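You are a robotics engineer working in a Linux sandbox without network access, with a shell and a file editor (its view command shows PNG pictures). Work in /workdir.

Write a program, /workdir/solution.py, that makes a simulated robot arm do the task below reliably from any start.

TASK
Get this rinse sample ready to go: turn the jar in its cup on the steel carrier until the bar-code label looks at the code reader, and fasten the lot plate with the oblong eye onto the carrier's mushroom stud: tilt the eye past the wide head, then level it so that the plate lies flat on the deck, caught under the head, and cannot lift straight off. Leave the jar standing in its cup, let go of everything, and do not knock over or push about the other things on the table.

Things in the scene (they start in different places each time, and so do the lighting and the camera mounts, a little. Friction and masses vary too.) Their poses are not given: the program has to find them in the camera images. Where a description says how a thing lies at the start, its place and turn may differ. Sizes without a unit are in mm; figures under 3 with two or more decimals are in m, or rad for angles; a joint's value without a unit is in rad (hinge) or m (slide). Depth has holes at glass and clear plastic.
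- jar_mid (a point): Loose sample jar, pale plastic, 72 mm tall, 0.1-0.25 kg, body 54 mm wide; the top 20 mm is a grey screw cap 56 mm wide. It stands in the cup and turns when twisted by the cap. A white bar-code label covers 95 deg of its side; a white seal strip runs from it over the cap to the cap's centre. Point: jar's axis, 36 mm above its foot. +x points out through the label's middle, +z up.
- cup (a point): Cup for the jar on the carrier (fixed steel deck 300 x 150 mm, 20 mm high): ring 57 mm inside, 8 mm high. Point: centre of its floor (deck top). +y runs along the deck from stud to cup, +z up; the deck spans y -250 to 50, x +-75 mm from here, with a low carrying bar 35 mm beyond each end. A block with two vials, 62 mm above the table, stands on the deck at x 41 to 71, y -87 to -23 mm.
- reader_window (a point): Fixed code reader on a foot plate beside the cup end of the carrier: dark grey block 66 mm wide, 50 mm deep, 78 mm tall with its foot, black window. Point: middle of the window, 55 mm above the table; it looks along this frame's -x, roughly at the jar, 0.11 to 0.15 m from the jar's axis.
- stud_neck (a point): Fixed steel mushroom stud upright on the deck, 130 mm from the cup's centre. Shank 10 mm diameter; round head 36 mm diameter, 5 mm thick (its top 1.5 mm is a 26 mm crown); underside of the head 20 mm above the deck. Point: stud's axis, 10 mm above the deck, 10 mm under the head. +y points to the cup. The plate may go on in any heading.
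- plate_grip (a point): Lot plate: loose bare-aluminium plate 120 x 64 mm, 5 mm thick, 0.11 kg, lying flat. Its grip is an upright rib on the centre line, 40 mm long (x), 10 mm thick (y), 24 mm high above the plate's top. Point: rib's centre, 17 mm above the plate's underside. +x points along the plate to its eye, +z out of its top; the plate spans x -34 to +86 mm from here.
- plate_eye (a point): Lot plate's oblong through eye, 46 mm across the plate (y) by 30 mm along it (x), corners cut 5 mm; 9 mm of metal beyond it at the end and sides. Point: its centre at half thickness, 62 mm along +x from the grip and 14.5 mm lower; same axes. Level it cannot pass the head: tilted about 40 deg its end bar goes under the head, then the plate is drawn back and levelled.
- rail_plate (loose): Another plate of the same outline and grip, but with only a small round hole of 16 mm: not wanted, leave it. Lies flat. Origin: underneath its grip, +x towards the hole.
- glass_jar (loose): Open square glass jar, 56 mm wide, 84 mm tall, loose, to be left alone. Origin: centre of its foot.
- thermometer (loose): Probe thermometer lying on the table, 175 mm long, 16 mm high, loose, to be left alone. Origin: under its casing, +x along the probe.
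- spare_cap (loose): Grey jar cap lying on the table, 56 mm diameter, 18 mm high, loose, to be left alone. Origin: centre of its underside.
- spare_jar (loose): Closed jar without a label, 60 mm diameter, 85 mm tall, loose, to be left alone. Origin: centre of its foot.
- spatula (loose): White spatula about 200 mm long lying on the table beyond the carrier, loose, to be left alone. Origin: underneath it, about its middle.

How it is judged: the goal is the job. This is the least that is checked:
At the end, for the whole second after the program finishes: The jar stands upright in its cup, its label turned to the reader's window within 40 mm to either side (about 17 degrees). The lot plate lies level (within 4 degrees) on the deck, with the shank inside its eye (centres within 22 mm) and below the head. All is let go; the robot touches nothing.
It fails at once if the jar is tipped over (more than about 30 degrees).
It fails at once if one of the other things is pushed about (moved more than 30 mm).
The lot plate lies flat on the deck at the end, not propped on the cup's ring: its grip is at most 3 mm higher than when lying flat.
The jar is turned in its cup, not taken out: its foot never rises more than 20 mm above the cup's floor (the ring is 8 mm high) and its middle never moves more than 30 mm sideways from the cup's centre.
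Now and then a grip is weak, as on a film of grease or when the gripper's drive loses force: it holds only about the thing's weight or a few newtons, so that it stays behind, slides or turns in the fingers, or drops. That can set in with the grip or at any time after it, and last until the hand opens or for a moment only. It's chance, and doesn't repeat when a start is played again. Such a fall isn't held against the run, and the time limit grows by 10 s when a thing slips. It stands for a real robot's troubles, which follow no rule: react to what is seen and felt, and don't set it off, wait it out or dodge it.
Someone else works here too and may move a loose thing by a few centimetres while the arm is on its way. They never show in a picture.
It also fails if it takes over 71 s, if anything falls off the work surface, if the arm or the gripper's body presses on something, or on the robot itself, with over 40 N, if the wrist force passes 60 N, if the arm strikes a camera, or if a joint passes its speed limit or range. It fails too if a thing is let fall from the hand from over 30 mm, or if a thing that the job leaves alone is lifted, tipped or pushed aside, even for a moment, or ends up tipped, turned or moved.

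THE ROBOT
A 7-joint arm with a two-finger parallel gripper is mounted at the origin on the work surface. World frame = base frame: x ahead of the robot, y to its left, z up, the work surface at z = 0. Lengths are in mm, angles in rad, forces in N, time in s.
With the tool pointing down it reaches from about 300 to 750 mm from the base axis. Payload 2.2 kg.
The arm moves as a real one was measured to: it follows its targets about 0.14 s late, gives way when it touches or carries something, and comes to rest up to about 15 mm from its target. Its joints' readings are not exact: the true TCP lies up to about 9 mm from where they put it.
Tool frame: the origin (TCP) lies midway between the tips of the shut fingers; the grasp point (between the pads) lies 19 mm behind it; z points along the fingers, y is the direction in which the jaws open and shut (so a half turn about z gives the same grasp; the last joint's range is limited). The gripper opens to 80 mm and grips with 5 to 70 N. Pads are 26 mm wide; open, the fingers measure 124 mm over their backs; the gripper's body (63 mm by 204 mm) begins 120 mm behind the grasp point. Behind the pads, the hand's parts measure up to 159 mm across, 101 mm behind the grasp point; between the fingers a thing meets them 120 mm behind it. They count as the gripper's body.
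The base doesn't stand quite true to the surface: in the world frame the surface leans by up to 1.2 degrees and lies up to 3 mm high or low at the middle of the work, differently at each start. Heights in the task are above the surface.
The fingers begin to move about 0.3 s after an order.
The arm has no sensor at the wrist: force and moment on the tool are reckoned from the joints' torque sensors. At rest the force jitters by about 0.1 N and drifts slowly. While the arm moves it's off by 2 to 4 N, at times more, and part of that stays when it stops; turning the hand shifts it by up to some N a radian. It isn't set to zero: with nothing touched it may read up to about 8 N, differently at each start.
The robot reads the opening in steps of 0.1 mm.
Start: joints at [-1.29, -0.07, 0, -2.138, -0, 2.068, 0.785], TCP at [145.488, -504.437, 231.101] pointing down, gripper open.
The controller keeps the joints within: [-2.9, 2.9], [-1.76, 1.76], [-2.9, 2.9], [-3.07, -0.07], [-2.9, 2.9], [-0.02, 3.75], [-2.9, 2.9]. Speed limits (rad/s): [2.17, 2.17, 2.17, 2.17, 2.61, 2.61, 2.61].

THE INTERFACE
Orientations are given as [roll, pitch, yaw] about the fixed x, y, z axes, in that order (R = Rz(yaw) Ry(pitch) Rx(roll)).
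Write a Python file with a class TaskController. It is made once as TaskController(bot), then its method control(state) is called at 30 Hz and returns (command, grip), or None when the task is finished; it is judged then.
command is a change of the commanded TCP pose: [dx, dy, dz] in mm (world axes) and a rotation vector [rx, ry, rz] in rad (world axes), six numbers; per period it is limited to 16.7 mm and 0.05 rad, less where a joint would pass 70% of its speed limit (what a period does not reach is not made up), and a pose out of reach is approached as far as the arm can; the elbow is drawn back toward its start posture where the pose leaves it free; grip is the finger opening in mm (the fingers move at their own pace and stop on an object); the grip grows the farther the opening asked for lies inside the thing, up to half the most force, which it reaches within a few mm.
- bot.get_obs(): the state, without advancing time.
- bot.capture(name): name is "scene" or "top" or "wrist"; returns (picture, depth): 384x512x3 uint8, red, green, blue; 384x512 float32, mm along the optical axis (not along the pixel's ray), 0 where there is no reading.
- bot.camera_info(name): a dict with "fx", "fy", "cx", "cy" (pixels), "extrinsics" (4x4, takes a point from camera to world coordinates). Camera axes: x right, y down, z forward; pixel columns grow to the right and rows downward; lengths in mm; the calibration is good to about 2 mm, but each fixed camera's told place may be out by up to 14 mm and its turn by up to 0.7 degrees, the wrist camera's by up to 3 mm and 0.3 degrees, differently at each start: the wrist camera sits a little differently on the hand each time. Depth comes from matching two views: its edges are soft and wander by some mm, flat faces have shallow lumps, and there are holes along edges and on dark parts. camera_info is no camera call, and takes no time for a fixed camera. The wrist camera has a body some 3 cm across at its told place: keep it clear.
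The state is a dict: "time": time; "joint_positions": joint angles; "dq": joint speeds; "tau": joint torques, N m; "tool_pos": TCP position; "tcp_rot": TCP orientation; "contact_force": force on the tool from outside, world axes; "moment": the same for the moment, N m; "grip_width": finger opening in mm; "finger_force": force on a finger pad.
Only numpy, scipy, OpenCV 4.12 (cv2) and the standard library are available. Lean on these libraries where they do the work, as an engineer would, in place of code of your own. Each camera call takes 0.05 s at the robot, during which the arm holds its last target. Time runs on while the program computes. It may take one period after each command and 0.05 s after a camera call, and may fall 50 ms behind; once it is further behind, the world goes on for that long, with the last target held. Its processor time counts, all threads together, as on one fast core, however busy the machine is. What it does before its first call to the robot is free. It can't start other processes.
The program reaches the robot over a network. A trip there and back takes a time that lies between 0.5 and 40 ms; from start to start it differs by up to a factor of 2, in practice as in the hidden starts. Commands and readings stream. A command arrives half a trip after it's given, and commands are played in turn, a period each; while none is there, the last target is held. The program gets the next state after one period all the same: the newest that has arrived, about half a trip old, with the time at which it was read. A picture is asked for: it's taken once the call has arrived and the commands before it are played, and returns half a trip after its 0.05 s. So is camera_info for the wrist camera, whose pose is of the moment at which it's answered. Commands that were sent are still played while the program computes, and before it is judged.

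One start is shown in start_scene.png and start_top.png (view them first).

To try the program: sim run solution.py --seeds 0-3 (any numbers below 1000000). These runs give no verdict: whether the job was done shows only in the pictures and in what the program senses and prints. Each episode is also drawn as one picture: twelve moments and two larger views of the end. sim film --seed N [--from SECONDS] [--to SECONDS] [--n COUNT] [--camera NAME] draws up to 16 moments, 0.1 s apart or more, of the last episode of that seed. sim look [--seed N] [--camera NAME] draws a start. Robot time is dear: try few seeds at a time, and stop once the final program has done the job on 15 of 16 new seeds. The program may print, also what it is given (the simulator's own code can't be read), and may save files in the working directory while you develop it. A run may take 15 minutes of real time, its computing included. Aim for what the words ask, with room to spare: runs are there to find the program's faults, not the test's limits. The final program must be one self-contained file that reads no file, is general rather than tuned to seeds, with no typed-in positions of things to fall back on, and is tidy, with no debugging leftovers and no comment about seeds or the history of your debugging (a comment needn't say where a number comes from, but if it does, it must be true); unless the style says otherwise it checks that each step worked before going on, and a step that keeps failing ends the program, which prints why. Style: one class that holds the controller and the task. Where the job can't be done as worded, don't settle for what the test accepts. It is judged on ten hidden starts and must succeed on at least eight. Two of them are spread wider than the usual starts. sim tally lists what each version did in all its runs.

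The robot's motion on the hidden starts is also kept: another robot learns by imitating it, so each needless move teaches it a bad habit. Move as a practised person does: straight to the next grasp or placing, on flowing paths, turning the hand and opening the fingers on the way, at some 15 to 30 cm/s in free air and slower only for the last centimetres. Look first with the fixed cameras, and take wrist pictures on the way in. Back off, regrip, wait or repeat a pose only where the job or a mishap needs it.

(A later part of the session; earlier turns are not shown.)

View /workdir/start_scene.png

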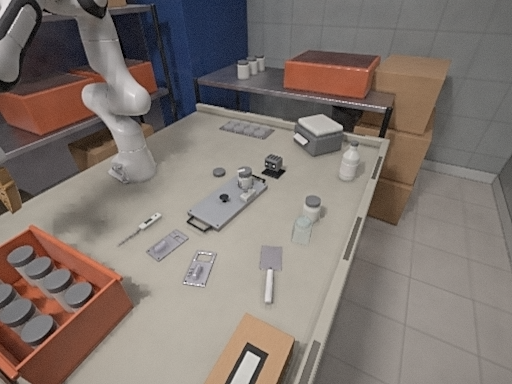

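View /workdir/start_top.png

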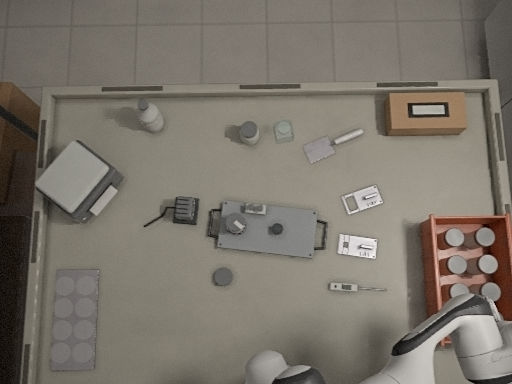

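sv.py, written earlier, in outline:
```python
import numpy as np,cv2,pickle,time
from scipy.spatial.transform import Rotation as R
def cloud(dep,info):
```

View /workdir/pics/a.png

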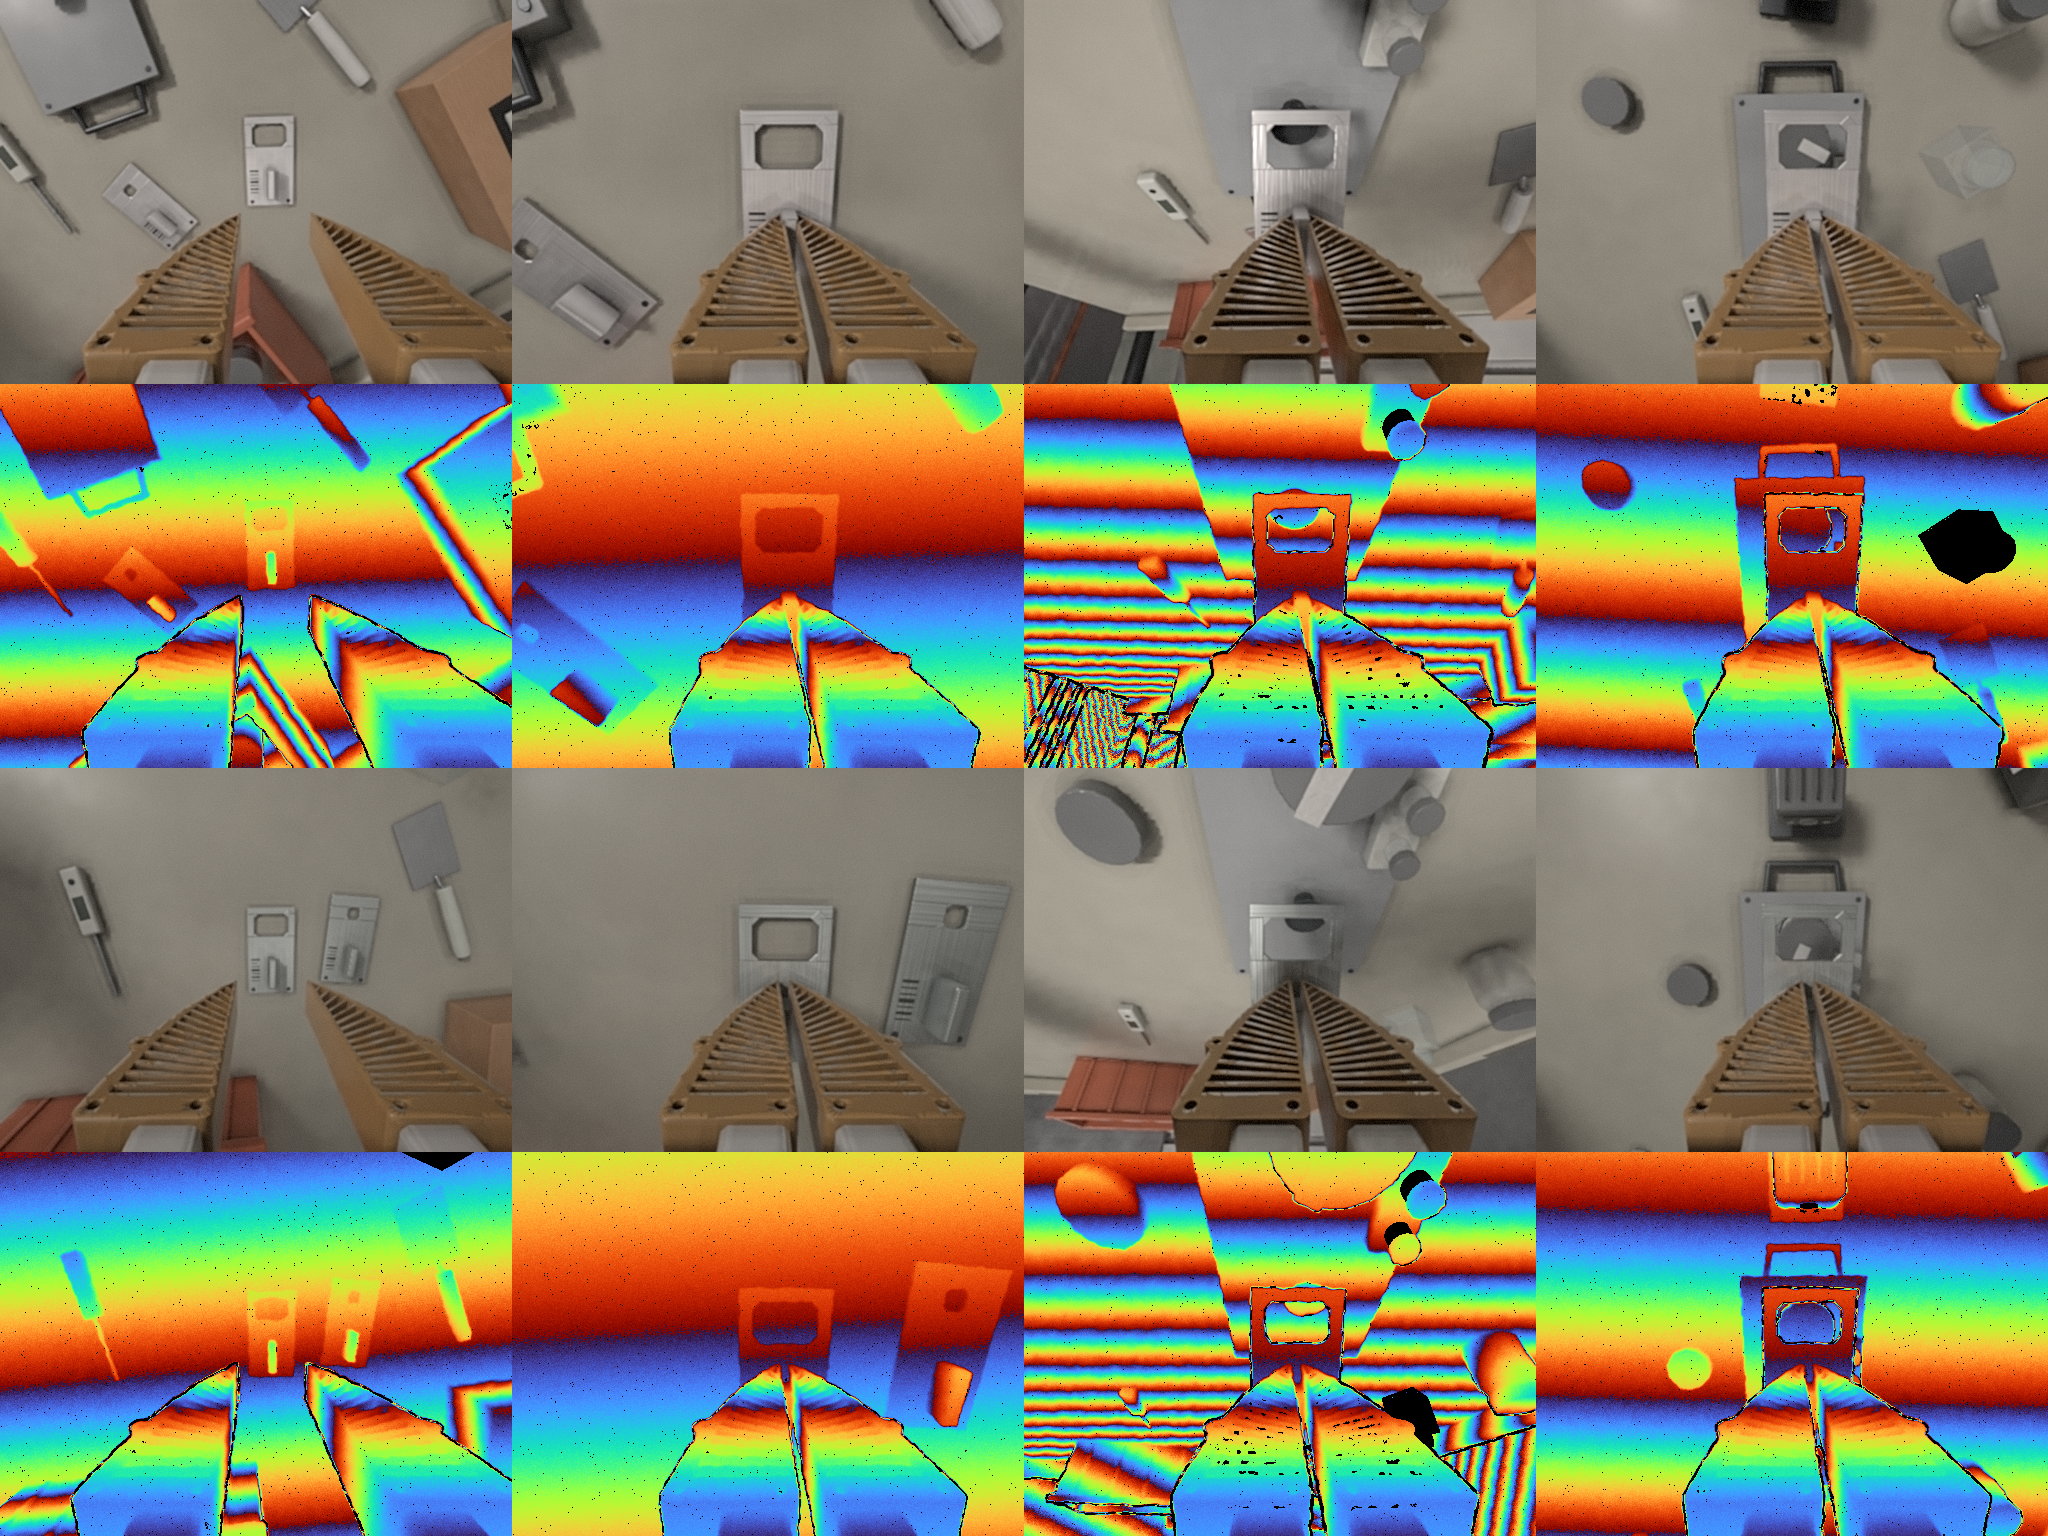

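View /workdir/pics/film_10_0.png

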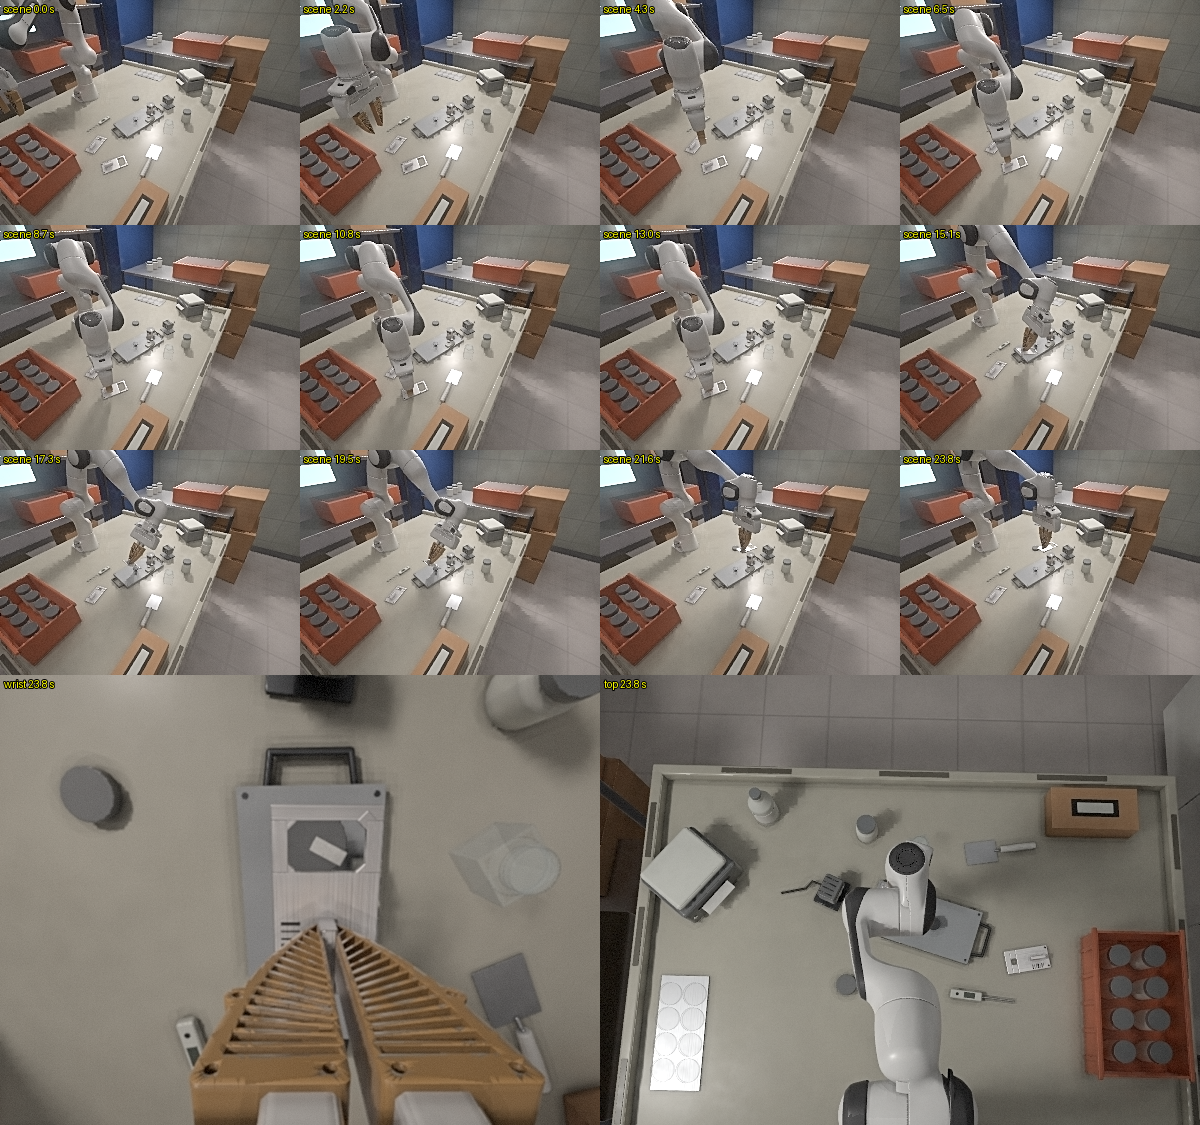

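```bash
cd /workdir; cat > geo.py <<'E'
import numpy as np
# plate surface samples near the eye; frame: origin = top inner edge of end bar
eye=np.array([(0,-18),(0,18),(-5,23),(-25,23),(-30,18),(-30,-18),(-25,-23),(-5,-23),(0,-18)],float)
pts=[a+(b-a)*t for a,b in zip(eye,eye[1:]) for t in np.linspace(0,1,int(np.linalg.norm(b-a)/2)*1+1)]
pts+=[(x,y) for x in(3,6,9,-33,-36,-40,-45,-111) for y in(-18,-9,0,9,18)]
P=np.array([(x,y,z) for x,y in pts for z in(0,-1.25,-2.5,-3.75,-5)])
def cyl(r,z,R,a,b):
    dr=r-R;dz=np.maximum(a-z,z-b);return np.where((dr<0)&(dz<0),np.maximum(dr,dz),np.hypot(np.maximum(dr,0),np.maximum(dz,0)))
def clr(x,z,t,y=0):
    c,s=np.cos(np.radians(t)),np.sin(np.radians(t))
    X=x+c*P[:,0]+s*P[:,2];Z=z-s*P[:,0]+c*P[:,2];r=np.hypot(X,P[:,1]+y)
    return min(cyl(r,Z,5,0,20).min(),cyl(r,Z,18,20,23.5).min(),cyl(r,Z,13,20,25).min(),Z.min())
if __name__=='__main__':
  for t in(45,40,35,30,25,20,15,10,5):
    b=max((clr(x,z,t),x,z) for x in np.arange(5,16,.5) for z in np.arange(5,24,.5));print(t,np.round(b,1),round(clr(b[1],b[2],t,3),1))
  for t in(40,35,20):
    print(t,'   ',' '.join('%4d'%x for x in range(6,32,2)))
    for z in range(34,8,-2):print('z=%2d  '%z,' '.join('%4.1f'%clr(x,z,t) for x in range(6,32,2)))
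E
python3 geo.py
cat > v3.py <<'E'
from sv import *
X=np.eye(4);X[:3,:3]=R.from_euler('xyz',[-13.994,.044,89.998],degrees=True).as_matrix();X[:3,3]=[71.11,-14.685,-185.738]
np.set_printoptions(precision=1,suppress=True,linewidth=200)
ims=[]
for i in range(8):
    im,dep,info=pickle.load(open(f'data/s{i}.pkl','rb'))['wrist']
    P=cloud(dep,dict(info,extrinsics=X));m=(dep>0)&(P[...,2]<10);Q=P[m]
    c=np.zeros((500,700,3),'u1');col=cv2.applyColorMap(np.clip((Q[:,0]-5)*14,0,255).astype('u1')[:,None],cv2.COLORMAP_TURBO)[:,0]
    c[np.clip((Q[:,2]*3+450).astype(int),0,499),np.clip((Q[:,1]*3+280).astype(int),0,699)]=col
    c[np.clip((Q[:,2]*3+450).astype(int),0,499),np.clip((Q[:,0]*3+610).astype(int),0,699)]=col
    ims.append(c)
    o=[]
    for z in(-20,-40,-60,-80,-100):
        q=Q[abs(Q[:,2]-z)<5];f=q[(abs(q[:,1])>45)];x=np.median(f[:,0]);k=q[abs(q[:,0]-(x-14))<6];k=k[abs(k[:,1])<48]
        l,r=np.median(k[k[:,1]<0,1]),np.median(k[k[:,1]>0,1]);ff=q[abs(q[:,0]-x)<3];a,b=np.percentile(ff[:,1],[3,97])
        o.append(np.array([x,(l+r)/2,r-l,(a+b)/2,b-a]))
    print(*o)
cv2.imwrite('pics/a.png',np.vstack([np.hstack(ims[:2]),np.hstack(ims[2:4])]))
E
python3 v3.py
```

View /workdir/pics/a.png

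```text
45 [ 5.  15.5 15. ] 2.0
40 [ 5.  15.5 15. ] 2.0
35 [ 4.1 12.  15.5] 2.0
30 [ 3.5 12.5 16.5] 2.0
25 [ 2.5 10.  17.5] 1.9
20 [ 2.3  9.  17.5] 1.8
15 [ 2.7  9.  10. ] 2.8
10 [ 4.1 10.  11. ] 4.1
5 [ 5.7 13.5 11.5] 5.7
40        6    8   10   12   14   16   18   20   22   24   26   28   30
z=34   -0.6 -0.6  0.7  0.9  0.9  1.9  3.1  4.4  5.7  7.0  8.2  9.5 11.0
z=32   -2.4 -1.3 -1.1 -1.1 -0.3  0.8  1.6  2.9  4.1  5.4  6.7  8.2  9.9
z=30   -2.3 -2.3 -1.6 -1.3 -1.2 -0.6  0.7  1.3  2.8  3.9  5.5  7.3  9.2
z=28   -2.2 -2.2 -2.2 -1.9 -1.3 -1.3 -0.9  0.7  1.0  2.9  4.8  6.8  8.8
z=26   -2.2 -2.2 -2.2 -2.2 -2.2 -1.3 -1.3 -1.2  0.8  2.8  4.8  6.8  8.8
z=24   -2.1 -2.1 -2.1 -2.1 -1.4 -1.4 -1.4 -0.4  0.8  2.8  4.8  6.8  8.8
z=22   -2.0 -2.0 -2.0 -1.5 -1.5 -1.5 -0.8  0.4  1.8  3.3  5.1  7.0  9.0
z=20   -2.2 -0.2  0.0  0.0  0.0  0.0  0.0  1.5  3.1  4.6  6.1  7.8  9.4
z=18   -2.2 -0.2  1.8  2.0  2.0  2.0  2.0  2.8  4.4  5.9  7.0  7.7  8.4
z=16   -2.2 -0.2  1.8  3.8  4.0  4.0  4.0  4.5  5.5  5.9  6.3  6.4  6.4
z=14   -2.2 -0.2  1.8  3.8  4.4  4.4  4.4  4.4  4.4  4.4  4.4  4.4  4.4
z=12   -2.2 -0.2  1.8  2.4  2.4  2.4  2.4  2.4  2.4  2.4  2.4  2.4  2.4
z=10   -2.2 -0.2  0.4  0.4  0.4  0.4  0.4  0.4  0.4  0.4  0.4  0.4  0.4
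35        6    8   10   12   14   16   18   20   22   24   26   28   30
z=34   -0.3 -0.3  1.2  1.2  1.3  2.8  3.6  4.9  5.9  7.1  8.2  9.6 11.2
z=32   -2.3 -0.8 -0.8 -0.8  0.5  1.0  2.3  3.1  4.5  5.4  6.8  8.4 10.1
z=30   -2.5 -2.5 -1.7 -1.0 -1.0  0.0  0.7  1.7  2.7  3.9  5.7  7.5  9.4
z=28   -2.5 -2.2 -2.2 -1.5 -1.3 -1.3 -0.4  0.4  1.2  3.2  5.1  7.1  9.1
z=26   -2.2 -2.2 -2.1 -2.1 -1.9 -1.6 -1.6 -0.9  1.1  3.1  5.1  7.1  9.1
z=24   -2.3 -2.3 -2.0 -2.0 -1.5 -1.5 -1.4 -0.2  1.1  3.1  5.1  7.1  9.1
z=22   -2.0 -2.0 -2.0 -1.5 -1.5 -1.5 -0.7  0.6  2.1  3.8  5.5  7.4  9.4
z=20   -1.9  0.0  0.0  0.0  0.0  0.0  0.0  1.6  3.3  4.9  6.6  7.7  8.1
z=18   -1.9  0.1  2.0  2.0  2.0  2.0  2.0  2.8  4.5  5.8  6.1  6.1  6.1
z=16   -1.9  0.1  2.1  4.0  4.0  4.0  4.0  4.1  4.1  4.1  4.1  4.1  4.1
z=14   -1.9  0.1  2.1  3.2  2.2  2.1  2.1  2.1  2.1  2.1  2.1  2.1  2.1
z=12   -1.9  0.1  1.6  1.6  0.5  0.1  0.1  0.1  0.1  0.1  0.1  0.1  0.1
z=10   -1.9  0.1 -0.4 -0.4 -0.4 -1.6 -1.9 -1.9 -1.9 -1.9 -1.9 -1.9 -1.9
20        6    8   10   12   14   16   18   20   22   24   26   28   30
z=34    1.2  2.1  2.4  2.8  3.7  4.2  4.9  5.7  6.2  7.2  8.6 10.1 11.8
z=32   -0.3  0.2  0.7  1.0  1.7  2.6  3.0  3.8  4.4  5.7  7.3  9.1 11.0
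z=30   -1.8 -1.3 -1.3 -0.3 -0.1  0.8  1.4  1.8  2.9  4.7  6.5  8.5 10.4
z=28   -2.4 -2.3 -1.9 -1.7 -1.2 -0.9 -0.2  0.3  2.3  4.3  6.3  8.3  8.6
z=26   -2.5 -2.5 -2.5 -2.3 -1.5 -1.3 -1.3  0.3  2.3  4.3  6.3  6.6  6.6
z=24   -2.2 -2.2 -2.2 -1.7 -1.7 -1.7 -0.9  0.7  2.4  4.3  4.6  4.6  4.6
z=22   -2.0 -2.0 -2.0 -1.5 -1.5 -1.5 -0.4  1.2  2.6  2.6  2.6  2.6  2.6
z=20   -0.7  0.0  0.0  0.0  0.0  0.0  0.0  0.6  0.6  0.6  0.6  0.6  0.6
z=18   -0.7  1.3  1.9  0.1  0.1  0.1 -1.1 -1.4 -1.4 -1.4 -1.4 -1.4 -1.4
z=16   -0.7  1.3  1.1 -0.5 -1.6 -1.6 -1.6 -2.3 -2.3 -2.4 -2.4 -2.4 -2.4
z=14   -0.7  1.3  0.6 -1.0 -1.6 -1.7 -1.9 -1.9 -2.1 -2.1 -2.2 -2.2 -2.2
z=12   -0.7  1.3  0.2 -1.2 -1.2 -1.4 -2.3 -2.3 -2.3 -2.3 -2.3 -2.4 -2.4
z=10   -0.7  1.3  0.2 -0.3 -1.0 -1.3 -1.3 -1.3 -1.3 -2.3 -2.3 -3.3 -4.4
[  9.1   1.6  80.8   2.  104.2] [  9.3   1.9  80.    2.6 119.8] [  9.9   1.9  80.2   2.1 131.6] [ 10.3   1.9  80.4   1.7 149.8] [ 10.4   1.7  80.3   0.9 147.7]
[  9.9  -1.2  79.5  -1.8 103.9] [ 10.3  -1.3  79.5  -1.8 118.6] [ 10.8  -1.4  79.7  -1.5 130.2] [ 11.   -1.4  79.3  -1.1 148. ] [ 11.2  -1.5  79.5  -1.7 147.8]
[  8.3   1.4  79.7   1.4 103.9] [  8.7   1.2  80.9   1.4 120.9] [  9.3   1.2  80.2   1.5 132.8] [  9.7   1.   80.4   0.7 150.5] [  9.7   1.   80.1   0.3 148. ]
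[ 10.8   1.   79.8   1.1 103.6] [ 11.2   1.   79.6   0.9 118.5] [ 11.9   0.8  80.    0.7 131.5] [ 12.2   1.   80.1   0.6 149.4] [ 12.3   0.9  80.2  -0.  147.7]
[ 11.3   1.1  80.3   1.  105.9] [ 11.6   1.   80.3   1.3 121.7] [ 12.4   0.8  80.5   0.8 134.1] [ 12.6   0.8  80.1   0.9 151.6] [ 12.6   0.7  80.3   0.  148.2]
[ 12.7   1.4  80.1   2.1 107.8] [ 13.1   1.6  80.3   1.6 122.6] [ 13.6   1.6  80.3   1.4 134. ] [ 13.9   1.6  80.3   1.4 151.6] [ 13.9   1.5  80.4   0.4 148.4]
[ 10.8   1.9  80.4   1.7 103.1] [ 10.7   1.7  80.1   1.3 117.2] [ 11.6   1.7  79.9   1.7 131.3] [ 12.    1.8  79.9   1.2 146.4] [ 12.    1.7  79.9   1.  147.3]
[ 10.5  -0.   80.4   0.3 103.9] [ 11.   -0.1  80.1  -0.5 118.3] [ 11.6  -0.   80.4  -0.2 131.8] [ 12.    0.   79.9  -0.6 149.3] [ 12.   -0.2  80.2  -0.9 148.7]
```

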